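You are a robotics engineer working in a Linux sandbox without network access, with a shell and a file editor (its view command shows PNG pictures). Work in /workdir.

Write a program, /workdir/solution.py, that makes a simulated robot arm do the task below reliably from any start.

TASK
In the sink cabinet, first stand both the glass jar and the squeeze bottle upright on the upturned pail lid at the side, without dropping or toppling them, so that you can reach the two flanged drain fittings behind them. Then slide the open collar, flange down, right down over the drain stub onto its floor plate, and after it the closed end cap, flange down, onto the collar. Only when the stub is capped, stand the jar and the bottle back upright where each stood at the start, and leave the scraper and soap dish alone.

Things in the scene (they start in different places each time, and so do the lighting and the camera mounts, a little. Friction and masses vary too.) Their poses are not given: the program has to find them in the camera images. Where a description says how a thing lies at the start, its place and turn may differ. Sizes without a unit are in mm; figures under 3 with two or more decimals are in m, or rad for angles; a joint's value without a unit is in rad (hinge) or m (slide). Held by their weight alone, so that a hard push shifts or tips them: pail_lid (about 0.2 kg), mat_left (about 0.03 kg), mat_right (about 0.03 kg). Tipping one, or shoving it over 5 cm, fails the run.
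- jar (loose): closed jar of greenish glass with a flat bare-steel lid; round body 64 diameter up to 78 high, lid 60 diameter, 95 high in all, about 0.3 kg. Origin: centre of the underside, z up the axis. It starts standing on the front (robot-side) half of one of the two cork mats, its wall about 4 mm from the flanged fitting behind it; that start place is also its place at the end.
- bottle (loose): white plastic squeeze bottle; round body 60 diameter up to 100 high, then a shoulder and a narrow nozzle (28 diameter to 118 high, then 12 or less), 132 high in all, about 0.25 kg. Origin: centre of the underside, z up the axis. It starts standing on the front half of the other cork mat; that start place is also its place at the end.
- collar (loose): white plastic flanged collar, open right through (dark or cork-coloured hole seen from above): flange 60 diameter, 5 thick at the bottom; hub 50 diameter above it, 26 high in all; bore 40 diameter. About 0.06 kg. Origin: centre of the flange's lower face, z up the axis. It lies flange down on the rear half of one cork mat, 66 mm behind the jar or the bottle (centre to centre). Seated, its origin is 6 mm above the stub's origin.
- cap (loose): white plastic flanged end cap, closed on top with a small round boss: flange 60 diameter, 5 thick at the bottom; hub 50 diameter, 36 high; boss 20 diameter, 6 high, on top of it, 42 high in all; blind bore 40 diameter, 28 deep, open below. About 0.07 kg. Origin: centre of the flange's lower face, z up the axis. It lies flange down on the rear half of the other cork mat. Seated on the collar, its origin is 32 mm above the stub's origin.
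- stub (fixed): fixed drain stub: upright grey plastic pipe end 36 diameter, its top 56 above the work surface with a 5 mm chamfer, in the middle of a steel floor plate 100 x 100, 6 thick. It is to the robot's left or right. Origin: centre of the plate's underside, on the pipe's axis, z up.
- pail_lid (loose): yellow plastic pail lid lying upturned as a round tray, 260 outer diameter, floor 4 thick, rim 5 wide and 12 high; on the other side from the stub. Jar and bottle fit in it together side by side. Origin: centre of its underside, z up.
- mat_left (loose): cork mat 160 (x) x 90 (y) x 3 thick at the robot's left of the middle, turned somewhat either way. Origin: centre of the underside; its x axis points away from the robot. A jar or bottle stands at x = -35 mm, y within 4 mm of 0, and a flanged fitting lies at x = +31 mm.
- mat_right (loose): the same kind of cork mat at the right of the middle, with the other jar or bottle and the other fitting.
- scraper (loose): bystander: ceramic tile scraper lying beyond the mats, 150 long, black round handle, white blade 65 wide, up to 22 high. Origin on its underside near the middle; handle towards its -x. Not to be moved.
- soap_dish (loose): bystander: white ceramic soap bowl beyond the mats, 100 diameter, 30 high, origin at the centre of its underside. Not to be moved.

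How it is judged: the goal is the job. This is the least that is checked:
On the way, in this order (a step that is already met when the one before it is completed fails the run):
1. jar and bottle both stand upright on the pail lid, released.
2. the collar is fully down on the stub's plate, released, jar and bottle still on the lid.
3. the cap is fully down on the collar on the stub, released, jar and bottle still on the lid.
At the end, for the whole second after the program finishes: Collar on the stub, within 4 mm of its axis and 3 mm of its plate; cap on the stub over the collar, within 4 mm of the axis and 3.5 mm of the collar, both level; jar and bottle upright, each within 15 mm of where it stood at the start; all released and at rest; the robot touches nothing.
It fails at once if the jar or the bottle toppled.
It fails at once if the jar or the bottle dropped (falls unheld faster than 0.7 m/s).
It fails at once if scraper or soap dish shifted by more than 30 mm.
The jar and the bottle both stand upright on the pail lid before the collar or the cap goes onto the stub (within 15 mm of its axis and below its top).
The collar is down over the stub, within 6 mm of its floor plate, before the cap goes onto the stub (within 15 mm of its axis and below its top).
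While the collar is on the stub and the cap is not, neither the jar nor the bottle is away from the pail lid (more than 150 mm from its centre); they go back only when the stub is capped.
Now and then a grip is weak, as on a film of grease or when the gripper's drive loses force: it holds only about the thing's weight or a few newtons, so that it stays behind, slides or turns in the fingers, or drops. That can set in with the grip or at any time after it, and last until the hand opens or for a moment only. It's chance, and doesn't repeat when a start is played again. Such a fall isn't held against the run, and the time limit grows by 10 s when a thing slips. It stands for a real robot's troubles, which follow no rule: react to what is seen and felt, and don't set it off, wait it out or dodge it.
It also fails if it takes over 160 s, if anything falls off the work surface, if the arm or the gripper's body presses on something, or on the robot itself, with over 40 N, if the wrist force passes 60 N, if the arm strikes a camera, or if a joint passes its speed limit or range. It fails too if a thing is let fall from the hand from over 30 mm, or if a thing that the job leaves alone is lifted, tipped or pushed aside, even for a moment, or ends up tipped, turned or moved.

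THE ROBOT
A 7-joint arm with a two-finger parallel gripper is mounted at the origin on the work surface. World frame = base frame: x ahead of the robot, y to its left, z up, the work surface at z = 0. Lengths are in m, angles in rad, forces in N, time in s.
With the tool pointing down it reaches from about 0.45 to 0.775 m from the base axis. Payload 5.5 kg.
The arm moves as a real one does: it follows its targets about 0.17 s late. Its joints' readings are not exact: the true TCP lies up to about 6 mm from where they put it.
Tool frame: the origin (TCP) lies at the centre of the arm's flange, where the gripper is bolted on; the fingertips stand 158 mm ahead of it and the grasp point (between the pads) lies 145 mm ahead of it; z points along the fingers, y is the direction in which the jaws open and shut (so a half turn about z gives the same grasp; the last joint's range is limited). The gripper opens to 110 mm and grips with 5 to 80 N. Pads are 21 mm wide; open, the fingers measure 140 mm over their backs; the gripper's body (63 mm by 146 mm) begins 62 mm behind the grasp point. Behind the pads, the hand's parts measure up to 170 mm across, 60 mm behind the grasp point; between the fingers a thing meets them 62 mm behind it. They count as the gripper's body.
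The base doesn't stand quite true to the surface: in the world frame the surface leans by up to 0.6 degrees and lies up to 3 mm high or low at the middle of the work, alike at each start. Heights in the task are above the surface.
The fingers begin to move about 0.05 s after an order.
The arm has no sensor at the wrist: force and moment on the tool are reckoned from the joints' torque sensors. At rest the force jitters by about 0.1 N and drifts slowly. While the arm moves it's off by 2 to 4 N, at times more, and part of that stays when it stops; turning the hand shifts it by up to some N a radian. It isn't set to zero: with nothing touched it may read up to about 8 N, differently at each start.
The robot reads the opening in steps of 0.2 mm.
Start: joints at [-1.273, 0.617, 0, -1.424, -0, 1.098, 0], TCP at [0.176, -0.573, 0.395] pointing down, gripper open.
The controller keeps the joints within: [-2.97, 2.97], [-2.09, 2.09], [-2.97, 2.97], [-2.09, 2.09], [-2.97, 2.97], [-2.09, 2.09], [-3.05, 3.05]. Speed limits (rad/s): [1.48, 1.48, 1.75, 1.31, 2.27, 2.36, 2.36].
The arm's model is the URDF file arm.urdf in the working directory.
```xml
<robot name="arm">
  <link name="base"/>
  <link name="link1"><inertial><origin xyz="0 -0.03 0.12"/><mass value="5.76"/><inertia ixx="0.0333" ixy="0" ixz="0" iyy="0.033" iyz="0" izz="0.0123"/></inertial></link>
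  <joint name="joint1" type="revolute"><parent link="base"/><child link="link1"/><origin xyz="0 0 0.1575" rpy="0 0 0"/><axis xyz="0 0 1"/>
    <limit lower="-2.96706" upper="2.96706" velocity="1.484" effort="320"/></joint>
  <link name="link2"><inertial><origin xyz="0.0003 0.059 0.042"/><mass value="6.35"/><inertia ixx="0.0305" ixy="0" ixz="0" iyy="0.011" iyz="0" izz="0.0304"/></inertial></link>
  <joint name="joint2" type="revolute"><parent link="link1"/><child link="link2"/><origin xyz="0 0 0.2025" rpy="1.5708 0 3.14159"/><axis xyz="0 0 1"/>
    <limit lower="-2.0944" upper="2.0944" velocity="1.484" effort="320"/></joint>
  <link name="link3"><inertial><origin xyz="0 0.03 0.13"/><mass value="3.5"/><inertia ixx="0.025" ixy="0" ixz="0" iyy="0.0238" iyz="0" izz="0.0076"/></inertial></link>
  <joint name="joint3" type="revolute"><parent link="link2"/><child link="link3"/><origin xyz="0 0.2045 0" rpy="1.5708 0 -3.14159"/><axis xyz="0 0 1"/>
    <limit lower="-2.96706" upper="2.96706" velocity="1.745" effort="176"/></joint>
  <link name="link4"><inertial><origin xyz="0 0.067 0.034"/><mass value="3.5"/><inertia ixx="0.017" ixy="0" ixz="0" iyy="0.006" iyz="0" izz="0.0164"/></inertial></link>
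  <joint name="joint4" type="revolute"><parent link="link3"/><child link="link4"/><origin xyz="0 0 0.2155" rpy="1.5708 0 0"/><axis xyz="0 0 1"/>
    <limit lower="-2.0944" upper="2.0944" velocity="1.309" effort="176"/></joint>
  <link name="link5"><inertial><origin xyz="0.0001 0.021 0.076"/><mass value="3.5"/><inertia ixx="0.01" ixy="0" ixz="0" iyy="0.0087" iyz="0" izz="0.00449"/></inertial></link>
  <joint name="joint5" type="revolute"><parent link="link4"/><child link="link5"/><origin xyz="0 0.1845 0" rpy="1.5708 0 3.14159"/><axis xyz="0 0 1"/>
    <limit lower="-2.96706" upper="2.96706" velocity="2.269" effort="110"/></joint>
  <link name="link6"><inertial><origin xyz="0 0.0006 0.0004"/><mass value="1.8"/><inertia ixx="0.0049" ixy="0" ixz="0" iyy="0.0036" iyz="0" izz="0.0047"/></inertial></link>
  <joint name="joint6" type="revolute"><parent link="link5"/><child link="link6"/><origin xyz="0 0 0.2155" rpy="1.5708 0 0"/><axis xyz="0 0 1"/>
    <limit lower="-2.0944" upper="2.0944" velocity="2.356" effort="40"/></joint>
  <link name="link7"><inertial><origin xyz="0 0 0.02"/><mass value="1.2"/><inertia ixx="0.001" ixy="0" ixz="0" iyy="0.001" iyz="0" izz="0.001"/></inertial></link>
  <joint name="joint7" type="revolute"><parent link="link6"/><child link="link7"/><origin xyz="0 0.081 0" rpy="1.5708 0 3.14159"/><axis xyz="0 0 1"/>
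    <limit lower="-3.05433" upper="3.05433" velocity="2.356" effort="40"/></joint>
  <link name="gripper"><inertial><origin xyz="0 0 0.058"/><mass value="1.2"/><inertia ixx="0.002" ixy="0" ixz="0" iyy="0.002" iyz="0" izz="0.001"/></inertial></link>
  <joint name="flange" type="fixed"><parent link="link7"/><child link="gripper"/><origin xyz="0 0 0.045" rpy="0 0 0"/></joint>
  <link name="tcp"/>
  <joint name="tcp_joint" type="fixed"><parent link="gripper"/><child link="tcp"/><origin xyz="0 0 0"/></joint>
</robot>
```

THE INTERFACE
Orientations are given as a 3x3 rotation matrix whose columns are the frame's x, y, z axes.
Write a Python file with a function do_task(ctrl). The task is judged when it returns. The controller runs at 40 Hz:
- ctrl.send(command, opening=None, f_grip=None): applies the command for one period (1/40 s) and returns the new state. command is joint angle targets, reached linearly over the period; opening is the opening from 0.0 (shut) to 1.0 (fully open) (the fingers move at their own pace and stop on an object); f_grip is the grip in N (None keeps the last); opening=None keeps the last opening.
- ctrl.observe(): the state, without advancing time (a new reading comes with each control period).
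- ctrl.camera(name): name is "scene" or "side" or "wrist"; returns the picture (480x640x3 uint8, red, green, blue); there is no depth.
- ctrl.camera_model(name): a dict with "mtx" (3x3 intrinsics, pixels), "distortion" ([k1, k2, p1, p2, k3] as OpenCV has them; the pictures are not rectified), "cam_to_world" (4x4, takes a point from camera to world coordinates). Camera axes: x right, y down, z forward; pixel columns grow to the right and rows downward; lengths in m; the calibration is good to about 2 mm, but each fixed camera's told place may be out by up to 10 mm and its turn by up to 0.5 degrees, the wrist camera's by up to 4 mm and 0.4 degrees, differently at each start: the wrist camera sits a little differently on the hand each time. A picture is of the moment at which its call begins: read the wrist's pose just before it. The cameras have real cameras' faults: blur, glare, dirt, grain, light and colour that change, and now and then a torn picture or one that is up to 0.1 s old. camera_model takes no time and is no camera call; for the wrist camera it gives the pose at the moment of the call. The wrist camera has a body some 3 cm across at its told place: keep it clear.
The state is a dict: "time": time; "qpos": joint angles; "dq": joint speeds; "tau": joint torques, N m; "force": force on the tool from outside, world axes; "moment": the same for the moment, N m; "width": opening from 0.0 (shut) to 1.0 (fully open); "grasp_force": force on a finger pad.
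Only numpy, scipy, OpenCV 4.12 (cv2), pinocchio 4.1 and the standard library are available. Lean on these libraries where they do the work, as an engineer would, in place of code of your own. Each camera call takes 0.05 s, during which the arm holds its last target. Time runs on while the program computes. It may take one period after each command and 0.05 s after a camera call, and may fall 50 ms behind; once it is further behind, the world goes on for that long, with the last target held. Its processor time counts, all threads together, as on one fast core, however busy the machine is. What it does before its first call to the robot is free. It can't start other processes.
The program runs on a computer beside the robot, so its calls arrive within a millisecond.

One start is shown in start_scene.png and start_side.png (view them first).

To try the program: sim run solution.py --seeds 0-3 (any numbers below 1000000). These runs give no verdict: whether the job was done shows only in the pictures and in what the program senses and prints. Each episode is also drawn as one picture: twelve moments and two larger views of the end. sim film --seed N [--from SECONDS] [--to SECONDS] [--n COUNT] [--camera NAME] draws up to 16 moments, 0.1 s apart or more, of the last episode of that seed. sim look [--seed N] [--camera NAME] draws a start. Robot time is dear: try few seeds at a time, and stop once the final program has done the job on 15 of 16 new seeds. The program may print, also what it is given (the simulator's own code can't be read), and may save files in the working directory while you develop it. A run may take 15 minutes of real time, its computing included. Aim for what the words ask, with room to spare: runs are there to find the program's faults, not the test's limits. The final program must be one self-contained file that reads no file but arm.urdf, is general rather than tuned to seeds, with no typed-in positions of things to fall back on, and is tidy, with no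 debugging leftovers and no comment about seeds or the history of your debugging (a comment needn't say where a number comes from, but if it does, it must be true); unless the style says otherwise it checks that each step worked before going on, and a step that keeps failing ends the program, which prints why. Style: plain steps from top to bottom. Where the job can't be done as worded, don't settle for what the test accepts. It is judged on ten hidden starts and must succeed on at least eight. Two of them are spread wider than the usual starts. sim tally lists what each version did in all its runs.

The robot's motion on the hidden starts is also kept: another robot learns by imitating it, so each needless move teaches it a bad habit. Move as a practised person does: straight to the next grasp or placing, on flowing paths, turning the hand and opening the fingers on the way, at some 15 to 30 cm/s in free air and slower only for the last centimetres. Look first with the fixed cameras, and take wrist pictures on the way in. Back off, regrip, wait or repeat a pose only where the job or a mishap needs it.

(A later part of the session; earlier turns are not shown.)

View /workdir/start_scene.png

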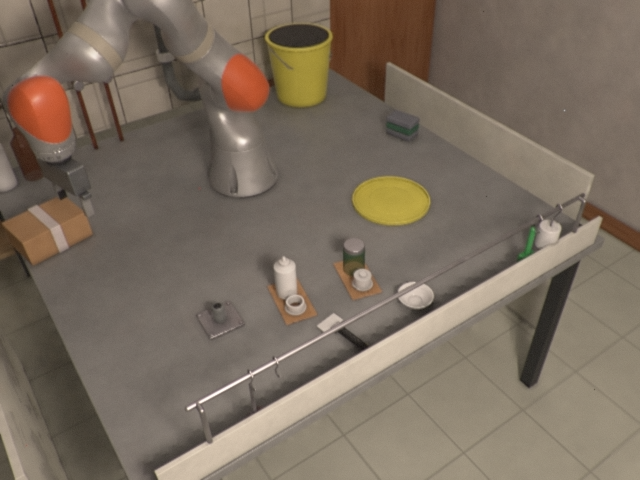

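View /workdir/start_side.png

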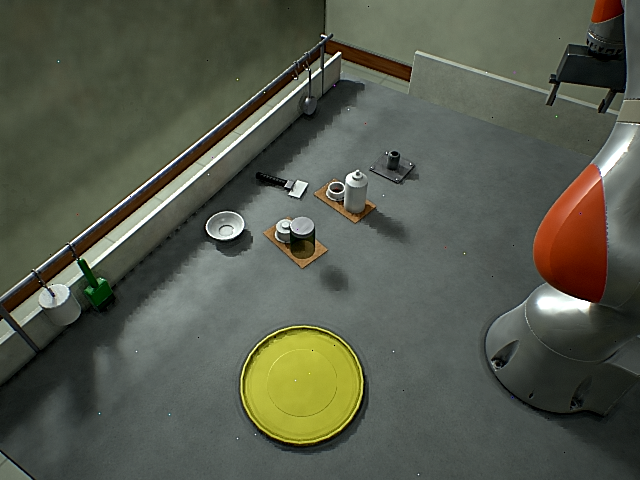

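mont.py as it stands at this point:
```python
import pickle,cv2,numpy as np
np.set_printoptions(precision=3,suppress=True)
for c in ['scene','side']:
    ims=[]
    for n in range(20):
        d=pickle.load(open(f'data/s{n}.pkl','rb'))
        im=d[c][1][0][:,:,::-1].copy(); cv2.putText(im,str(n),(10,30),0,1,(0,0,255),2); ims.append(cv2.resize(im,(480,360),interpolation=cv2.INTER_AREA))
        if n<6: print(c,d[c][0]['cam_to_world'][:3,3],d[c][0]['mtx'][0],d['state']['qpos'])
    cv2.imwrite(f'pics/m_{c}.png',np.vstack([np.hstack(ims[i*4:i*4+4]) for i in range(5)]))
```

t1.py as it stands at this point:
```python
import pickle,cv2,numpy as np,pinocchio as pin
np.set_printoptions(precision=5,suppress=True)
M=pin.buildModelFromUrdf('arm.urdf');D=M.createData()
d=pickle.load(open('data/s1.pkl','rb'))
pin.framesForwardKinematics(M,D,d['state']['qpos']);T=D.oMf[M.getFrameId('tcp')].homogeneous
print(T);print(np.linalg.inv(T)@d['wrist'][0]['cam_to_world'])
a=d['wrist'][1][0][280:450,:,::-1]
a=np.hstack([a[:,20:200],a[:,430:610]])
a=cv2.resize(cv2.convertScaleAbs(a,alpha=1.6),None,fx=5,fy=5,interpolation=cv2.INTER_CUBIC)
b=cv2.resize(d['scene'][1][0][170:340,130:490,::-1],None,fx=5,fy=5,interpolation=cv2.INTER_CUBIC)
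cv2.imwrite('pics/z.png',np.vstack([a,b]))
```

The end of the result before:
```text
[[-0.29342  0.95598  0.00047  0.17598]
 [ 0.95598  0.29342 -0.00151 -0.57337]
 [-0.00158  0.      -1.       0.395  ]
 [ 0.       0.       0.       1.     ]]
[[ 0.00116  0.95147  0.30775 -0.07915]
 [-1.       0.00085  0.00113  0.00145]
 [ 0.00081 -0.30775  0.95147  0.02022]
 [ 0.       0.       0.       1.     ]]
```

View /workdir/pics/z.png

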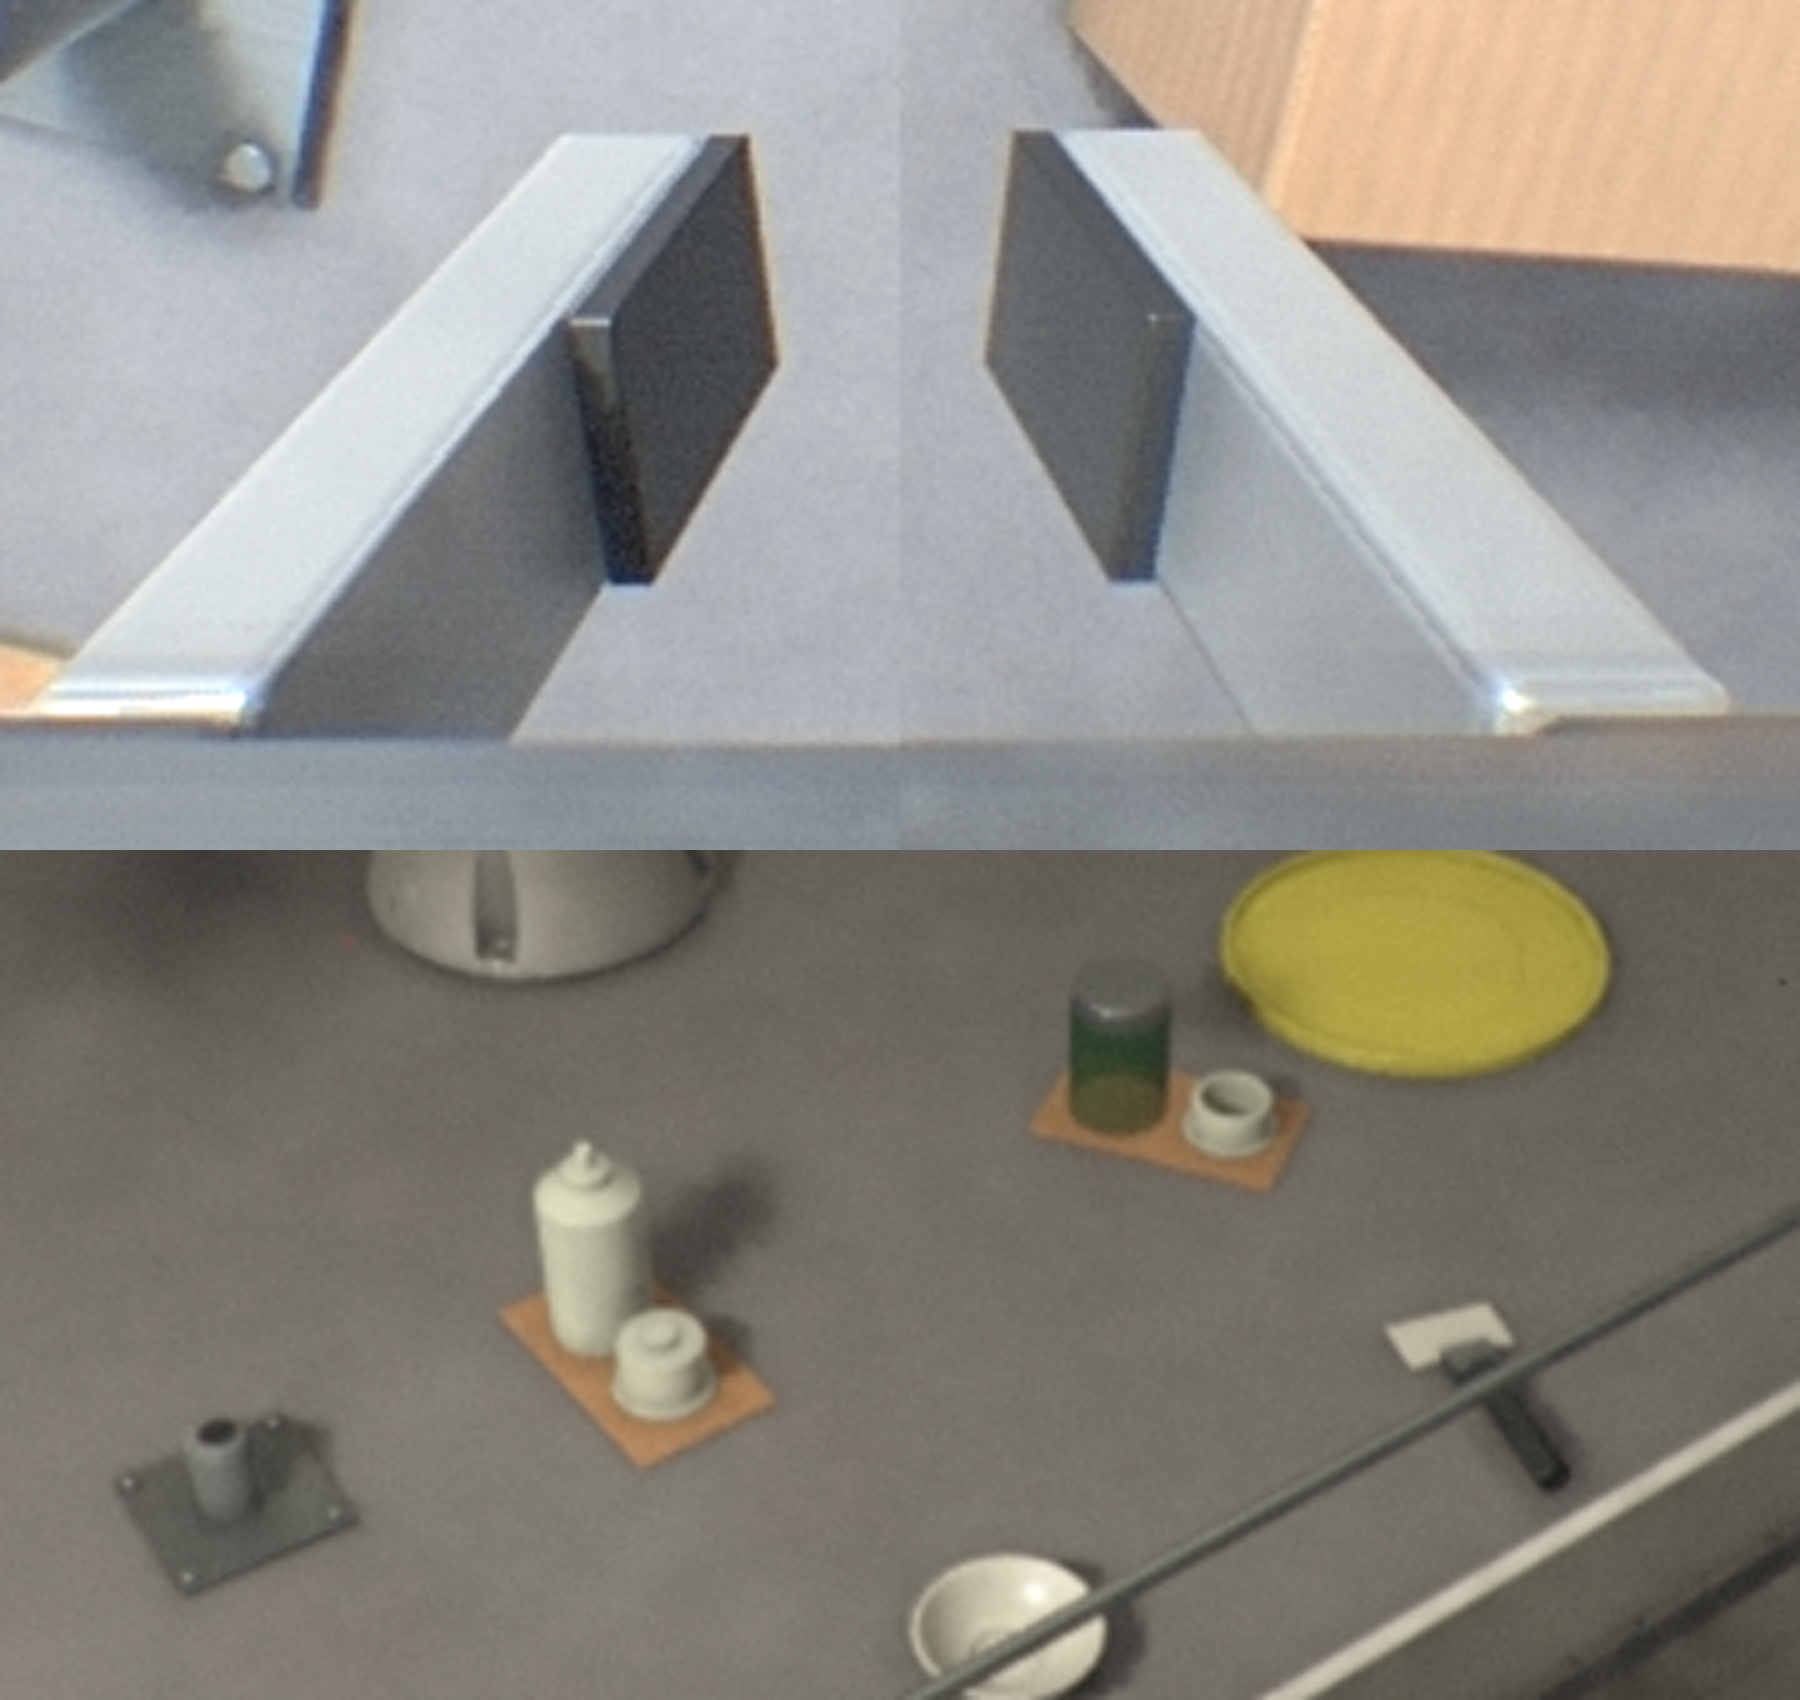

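```bash
cd /workdir; cat > vis.py <<'E'
import cv2
import numpy as np
import pinocchio as pin
from scipy.spatial.transform import Rotation

cv2.setNumThreads(1)
MM = 1e-3
UP = np.array([0.0, 0.0, 1.0])

# Round things as stacks of (radius, bottom, top), and the further rings (radius, height) seen on them.
SOLIDS = {
    "jar": [(32, 0, 78), (30, 78, 95)],
    "bottle": [(30, 0, 100), (14, 108, 118)],
    "collar": [(30, 0, 5), (25, 5, 26)],
    "cap": [(30, 0, 5), (25, 5, 36), (10, 36, 42)],
    "stub": [(18, 6, 51)],
    "lid": [(130, 0, 12)],
}
RINGS = {
    "jar": [(32, 0), (30, 95)],
    "bottle": [(30, 0), (30, 100), (14, 118)],
    "collar": [(30, 0), (30, 5), (25, 26), (20, 26)],
    "cap": [(30, 0), (30, 5), (25, 36), (10, 42)],
    "stub": [(18, 6), (11, 56)],
    "lid": [(130, 12)],
}


def turn(yaw):
    return Rotation.from_rotvec(yaw * UP).as_matrix()


def polygon(corners, count=10):
    """Points and tangents along the sides of a closed polygon."""
    corners = np.asarray(corners, float)
    sides = np.roll(corners, -1, axis=0) - corners
    share = np.linspace(0.1, 0.9, count)[:, None, None]
    return (corners + share * sides).reshape(-1, 3), np.tile(sides, (count, 1))


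def rectangle(length, width, height, yaw):
    corners = np.array([[1, 1, 1], [-1, 1, 1], [-1, -1, 1], [1, -1, 1]]) * [length / 2, width / 2, height]
    return polygon(corners * MM @ turn(yaw).T, 14)


def hidden(points, eye, name):
    """Which points the named thing hides from the eye, both given relative to the thing's origin."""
    covered = np.zeros(len(points), bool)
    ray = eye - points
    nearest = -(points[:, :2] * ray[:, :2]).sum(1) / (ray[:, :2] ** 2).sum(1)
    for radius, bottom, top in np.array(SOLIDS[name]) * MM:
        enter, leave = np.maximum((bottom - points[:, 2]) / ray[:, 2], 0), (top - points[:, 2]) / ray[:, 2]
        closest = points[:, :2] + np.clip(nearest, enter, leave)[:, None] * ray[:, :2]
        covered |= (leave > enter + 1e-4) & (np.hypot(*closest.T) < radius - 0.3 * MM)
    return covered


def outline(name, eye, yaw=0.0):
    """Points and tangents of the edges that an upright thing shows to an eye, relative to its origin."""
    angle = np.linspace(0, 2 * np.pi, 40, endpoint=False)
    radial = np.c_[np.cos(angle), np.sin(angle), 0 * angle]
    parts = [((radius * radial + height * UP) * MM, np.cross(UP, radial)) for radius, height in RINGS[name]]
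    for radius, bottom, top in np.array(SOLIDS[name]) * MM:
        if np.hypot(*eye[:2]) > 1.5 * radius and top - bottom > 15 * MM:
            heights = np.arange(bottom + 3 * MM, top - 2 * MM, 6 * MM)[:, None] * UP
            for side in (-1, 1):
                graze = np.arctan2(eye[1], eye[0]) + side * np.arccos(radius / np.hypot(*eye[:2]))
                parts.append((heights + radius * turn(graze)[:, 0], np.tile(UP, (len(heights), 1))))
    if name == "stub":
        parts.append(rectangle(100, 100, 6, yaw))
    points, tangents = (np.vstack(part) for part in zip(*parts))
    shown = ~hidden(points, eye, name)
    return points[shown], tangents[shown]


class View:
    """A picture with its camera's model, in which outlines can be searched for and fitted."""

    def __init__(self, picture, model, pose):
        self.picture, self.mtx, self.distortion, self.pose = picture, model["mtx"], model["distortion"], pose
        self.eye = pose[:3, 3]
        log = cv2.GaussianBlur(cv2.log(picture.astype(np.float32) + 20), (5, 5), 0.9)
        mixed = cv2.transform(log, np.float32([[0.25, 0.6, 0.15], [0.35, 0, -0.35]]))
        self.gx, self.gy = (cv2.Sobel(mixed, -1, dx, 1 - dx, scale=1 / 8) for dx in (1, 0))
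        total = np.float32([[1, 1]])
        xx, xy, yy = (cv2.transform(a * b, total) for a, b in
                      ((self.gx, self.gx), (self.gx, self.gy), (self.gy, self.gy)))
        strength = xx + yy + 0.015 ** 2
        self.direction = cv2.merge([(xx - yy) / strength, 2 * xy / strength])
        self.clear = np.ones(picture.shape[:2], np.uint8)

    def project(self, points):
        local = (points - self.eye) @ self.pose[:3, :3]
        x, y = (local[..., i] / np.maximum(local[..., 2], 0.01) for i in (0, 1))
        k1, k2, p1, p2, k3 = self.distortion
        r2 = np.minimum(x * x + y * y, 1.5)
        gain = 1 + r2 * (k1 + r2 * (k2 + r2 * k3))
        bent = np.stack([x * gain + 2 * p1 * x * y + p2 * (r2 + 2 * x * x),
                         y * gain + 2 * p2 * x * y + p1 * (r2 + 2 * y * y)], -1)
        return bent * np.diag(self.mtx)[:2] + self.mtx[:2, 2]

    @staticmethod
    def sample(image, pixels):
        return cv2.remap(image, pixels.astype(np.float32), None, cv2.INTER_LINEAR)

    def edges(self, points, tangents):
        """Pixels, unit normals and the pixels' shift per metre, for those points that are in clear view."""
        pixels = self.project(points)
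        shift = np.stack([self.project(points + step) - pixels for step in np.eye(3) * MM], -1) / MM
        along = np.einsum("nij,nj->ni", shift, tangents)
        normals = along[:, ::-1] * [1, -1] / np.linalg.norm(along, axis=1, keepdims=True)
        shown = self.sample(self.clear, pixels[None])[0] > 0
        return pixels[shown], normals[shown], shift[shown]

    def search(self, shape, guess, reach, step):
        """The level shift of the guess at which the outline matches best, and the match from 0 to 1."""
        pixels, normals, shift = self.edges(shape[0] + guess, shape[1])
        if len(pixels) < 20:
            return guess, 0.0
        ticks = np.arange(-round(reach / step), round(reach / step) + 1) * step
        offsets = np.dstack(np.meshgrid(ticks, ticks, [0.0])).reshape(-1, 3)
        moved = offsets.astype(np.float32) @ shift.reshape(-1, 3).T.astype(np.float32) + pixels.ravel().astype(np.float32)
        found = self.sample(self.direction, moved.reshape(len(offsets), -1, 2))
        wanted = np.c_[normals[:, 0] ** 2 - normals[:, 1] ** 2, 2 * normals.prod(1)]
        match = found.reshape(len(offsets), -1) @ wanted.ravel().astype(np.float32) / len(pixels)
        return guess + offsets[match.argmax()], float(match.max())

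    def fit(self, shape, guess, slack):
        """Draws the outline onto the nearest edges. Returns its place and the share of it that lies on an edge."""
        place = guess.copy()
        for reach in (5, 3, 2):
            pixels, normals, shift = self.edges(shape[0] + place, shape[1])
            if len(pixels) < 20:
                return guess, 0.0
            ticks = np.arange(-reach, reach + 0.1, 0.5)
            probes = pixels[:, None] + ticks[:, None] * normals[:, None]
            slope = np.linalg.norm(self.sample(self.gx, probes) * normals[:, :1, None]
                                   + self.sample(self.gy, probes) * normals[:, 1:, None], axis=2)
            peak = slope[:, 1:-1].argmax(1) + 1
            before, top, after = (slope[np.arange(len(peak)), peak + i] for i in (-1, 0, 1))
            real = (top >= np.maximum(before, after)) & (top > 0.006)
            gap = ticks[peak] + real * 0.25 * (after - before) / np.maximum(2 * top - before - after, 1e-6)
            rows, move = np.einsum("ni,nij->nj", normals, shift), np.zeros(3)
            for _ in range(4):
                weight = real * np.minimum(top / 0.03, 1) / (1 + ((gap - rows @ move) / (0.3 * reach)) ** 2)
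                stiffness = np.diag(4 / np.square(slack))
                move = np.linalg.solve(rows.T * weight @ rows + stiffness,
                                       rows.T * weight @ gap + stiffness @ (guess - place))
            place = place + move
        return place, float(np.mean(real & (np.abs(gap - rows @ move) < 1.2)))


def survey(view):
    """Rough places of all things from one fixed camera's picture of the start."""
    cell = 3 * MM
    grid = np.dstack(np.meshgrid(np.arange(0.1, 0.8, cell), np.arange(-0.8, 0.8, cell), [0.0]))
    radius = np.hypot(grid[..., 0], grid[..., 1])
    reachable = (radius > 0.38) & (radius < 0.8)
    log = np.log(cv2.GaussianBlur(view.picture, (3, 3), 0).astype(np.float32) + 5)

    def plan(height):
        return view.sample(log, view.project(grid + height * UP))

    def peak(score):
        return grid[np.unravel_index(score.argmax(), score.shape)].copy()

    def away(place, distance):
        return np.hypot(*(grid - place).transpose(2, 0, 1)[:2]) > distance

    floor = plan(0.003)
    red, green, blue = (floor - np.median(floor[reachable], axis=0)).transpose(2, 0, 1)

    yellow = np.float32((green - blue > 0.35) & (green - blue > 1.5 * (red - green)))
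    disc = cv2.getStructuringElement(cv2.MORPH_ELLIPSE, (87, 87)).astype(np.float32)
    lid = peak(cv2.filter2D(yellow, -1, disc) * reachable)
    lid, match = view.search(outline("lid", view.eye - lid), lid, 15 * MM, 3 * MM)
    places, matches = {"lid": lid}, {"lid": match}

    cork = np.float32((red - green > 0.13) & (red - blue > 0.3) & reachable & away(lid, 0.145))
    mats = []
    for _ in range(2):
        rough = peak(cv2.GaussianBlur(cork, (0, 0), 12))
        tries = [(*view.search(rectangle(160, 90, 3, yaw), rough, 48 * MM, 3 * MM), yaw)
                 for yaw in np.radians(np.arange(-60, 61, 4))]
        centre, match, yaw = max(tries, key=lambda found: found[1])
        along = turn(yaw)[:, 0]
        mats.append((centre - 35 * MM * along + 3 * MM * UP, centre + 31 * MM * along + 3 * MM * UP))
        matches[f"mat{len(mats)}"] = match
        local = np.abs((grid - centre) @ turn(yaw))
        cork[(local[..., 0] < 0.1) & (local[..., 1] < 0.065)] = 0

    def brightness(points):
        return view.sample(log, view.project(points)[None]).mean()

    heights = np.linspace(50, 90, 9)[:, None] * MM * UP
    places["jar"], places["bottle"] = sorted((mat[0] for mat in mats), key=lambda p: brightness(p + heights))
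    fits = {(name, i): view.search(outline(name, view.eye - mat[1]), mat[1], 8 * MM, MM)
            for name in ("collar", "cap") for i, mat in enumerate(mats)}
    i = max((0, 1), key=lambda i: fits["collar", i][1] + fits["cap", 1 - i][1])
    places["collar"], places["cap"] = fits["collar", i][0], fits["cap", 1 - i][0]
    matches["kind"] = fits["collar", i][1] + fits["cap", 1 - i][1]-fits["collar", 1-i][1] - fits["cap", i][1]

    hole = cv2.morphologyEx(plan(0.056).mean(2), cv2.MORPH_BLACKHAT, np.ones((11, 11), np.uint8))
    hole = cv2.GaussianBlur(hole, (0, 0), 2) * reachable * (grid[..., 1] * lid[1] < 0)
    for mat in mats:
        hole *= away(mat[0], 0.09) & away(mat[1], 0.09)
    tries = []
    for _ in range(6):
        rough = peak(hole)
        hole *= away(rough, 0.03)
        tries += [(*view.search(outline("stub", view.eye - rough, yaw), rough, 9 * MM, 3 * MM), yaw)
                  for yaw in np.radians(np.arange(0, 90, 5))]
    places["stub"], matches["stub"], plate_yaw = max(tries, key=lambda found: found[1])
    matches["stub2"] = max(t[1] for t in tries if np.linalg.norm(t[0]-places["stub"])>.04)
    return places, plate_yaw, matches
E
cat > t2.py <<'E'
from vis import *
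import pickle,time
np.set_printoptions(precision=3,suppress=True)
ims=[]
for n in range(20):
    d=pickle.load(open(f'data/s{n}.pkl','rb'))
    m,I=d['scene']; t=time.process_time()
    v=View(I[0],m,m['cam_to_world']); t1=time.process_time()
    P,yaw,ma=survey(v)
    print(n,round(t1-t,3),round(time.process_time()-t,3),{k:round(x,2) for k,x in ma.items()},*[P[k][:2] for k in ('lid','stub','jar','bottle')])
    im=cv2.resize(I[0][:,:,::-1],None,fx=2,fy=2)
    for (k,p),c in zip(P.items(),[(255,0,0),(0,255,0),(255,0,0),(0,0,255),(255,255,0),(255,0,255)]):
        for u in v.project(outline(k,v.eye-p,yaw)[0]+p): cv2.circle(im,tuple(np.int32(u*2+1)),1,c,-1)
    ims.append(cv2.resize(im[280:720,220:1000],None,fx=.65,fy=.65,interpolation=cv2.INTER_AREA))
cv2.imwrite('pics/z.png',np.vstack([np.hstack(ims[i*4:i*4+4]) for i in range(5)]))
E
python t2.py
```

View /workdir/pics/z.png

```text
0 0.067 0.756 {'lid': 0.91, 'mat1': 0.34, 'mat2': 0.53, 'kind': 0.17, 'stub': 0.66, 'stub2': 0.29} [ 0.409 -0.311] [0.364 0.433] [0.469 0.   ] [0.473 0.095]
1 0.045 0.712 {'lid': 0.93, 'mat1': 0.64, 'mat2': 0.5, 'kind': 0.13, 'stub': 0.61, 'stub2': 0.27} [0.436 0.421] [ 0.439 -0.44 ] [0.445 0.162] [ 0.434 -0.205]
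2 0.028 0.704 {'lid': 0.95, 'mat1': 0.6, 'mat2': 0.37, 'kind': 0.08, 'stub': 0.56, 'stub2': 0.25} [ 0.418 -0.392] [0.445 0.469] [0.549 0.024] [0.441 0.168]
3 0.027 0.62 {'lid': 0.93, 'mat1': 0.67, 'mat2': 0.55, 'kind': 0.22, 'stub': 0.75, 'stub2': 0.23} [ 0.43 -0.41] [0.58  0.322] [ 0.479 -0.002] [ 0.48  -0.184]
4 0.027 0.614 {'lid': 0.94, 'mat1': 0.42, 'mat2': 0.58, 'kind': 0.19, 'stub': 0.62, 'stub2': 0.17} [0.415 0.433] [ 0.367 -0.344] [0.437 0.202] [ 0.419 -0.122]
5 0.023 0.676 {'lid': 0.95, 'mat1': 0.64, 'mat2': 0.62, 'kind': 0.13, 'stub': 0.79, 'stub2': 0.22} [ 0.523 -0.413] [0.433 0.451] [ 0.581 -0.145] [0.591 0.066]
6 0.025 0.7 {'lid': 0.92, 'mat1': 0.63, 'mat2': 0.31, 'kind': 0.11, 'stub': 0.59, 'stub2': 0.22} [ 0.364 -0.263] [0.391 0.355] [ 0.512 -0.029] [0.464 0.14 ]
7 0.026 0.696 {'lid': 0.93, 'mat1': 0.52, 'mat2': 0.39, 'kind': 0.1, 'stub': 0.56, 'stub2': 0.21} [0.532 0.367] [ 0.433 -0.302] [ 0.531 -0.096] [0.56  0.131]
8 0.028 0.668 {'lid': 0.94, 'mat1': 0.68, 'mat2': 0.48, 'kind': 0.34, 'stub': 0.54, 'stub2': 0.23} [ 0.442 -0.455] [0.475 0.31 ] [ 0.555 -0.163] [0.527 0.046]
9 0.026 0.619 {'lid': 0.94, 'mat1': 0.59, 'mat2': 0.69, 'kind': 0.2, 'stub': 0.6, 'stub2': 0.19} [ 0.346 -0.389] [0.385 0.394] [0.609 0.041] [ 0.527 -0.12 ]
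10 0.027 0.629 {'lid': 0.95, 'mat1': 0.69, 'mat2': 0.48, 'kind': 0.24, 'stub': 0.68, 'stub2': 0.23} [0.4   0.439] [ 0.445 -0.245] [ 0.473 -0.054] [0.566 0.135]
11 0.023 0.649 {'lid': 0.93, 'mat1': 0.52, 'mat2': 0.65, 'kind': 0.11, 'stub': 0.5, 'stub2': 0.21} [0.46  0.406] [ 0.526 -0.44 ] [0.392 0.205] [ 0.384 -0.191]
12 0.025 0.637 {'lid': 0.95, 'mat1': 0.55, 'mat2': 0.5, 'kind': 0.18, 'stub': 0.69, 'stub2': 0.16} [0.451 0.421] [ 0.385 -0.419] [0.557 0.114] [ 0.575 -0.102]
13 0.029 0.688 {'lid': 0.94, 'mat1': 0.57, 'mat2': 0.56, 'kind': 0.15, 'stub': 0.69, 'stub2': 0.16} [0.478 0.355] [ 0.391 -0.32 ] [0.579 0.114] [ 0.572 -0.085]
14 0.029 0.641 {'lid': 0.8, 'mat1': 0.56, 'mat2': 0.53, 'kind': 0.17, 'stub': 0.66, 'stub2': 0.22} [0.445 0.334] [ 0.436 -0.419] [ 0.619 -0.057] [0.55 0.12]
15 0.024 0.653 {'lid': 0.95, 'mat1': 0.56, 'mat2': 0.53, 'kind': 0.21, 'stub': 0.73, 'stub2': 0.17} [0.553 0.433] [ 0.463 -0.221] [0.569 0.083] [ 0.636 -0.126]
16 0.026 0.663 {'lid': 0.92, 'mat1': 0.59, 'mat2': 0.53, 'kind': 0.23, 'stub': 0.58, 'stub2': 0.16} [0.376 0.451] [ 0.394 -0.374] [0.459 0.137] [ 0.425 -0.074]
17 0.024 0.617 {'lid': 0.94, 'mat1': 0.65, 'mat2': 0.46, 'kind': 0.28, 'stub': 0.64, 'stub2': 0.22} [0.49 0.34] [ 0.436 -0.302] [ 0.467 -0.082] [0.509 0.11 ]
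18 0.025 0.65 {'lid': 0.96, 'mat1': 0.49, 'mat2': 0.65, 'kind': 0.1, 'stub': 0.67, 'stub2': 0.14} [0.451 0.421] [ 0.469 -0.287] [ 0.48  -0.127] [0.486 0.083]
19 0.035 0.682 {'lid': 0.94, 'mat1': 0.64, 'mat2': 0.51, 'kind': 0.28, 'stub': 0.44, 'stub2': 0.23} [0.49  0.412] [ 0.445 -0.233] [0.579 0.032] [ 0.644 -0.142]
```

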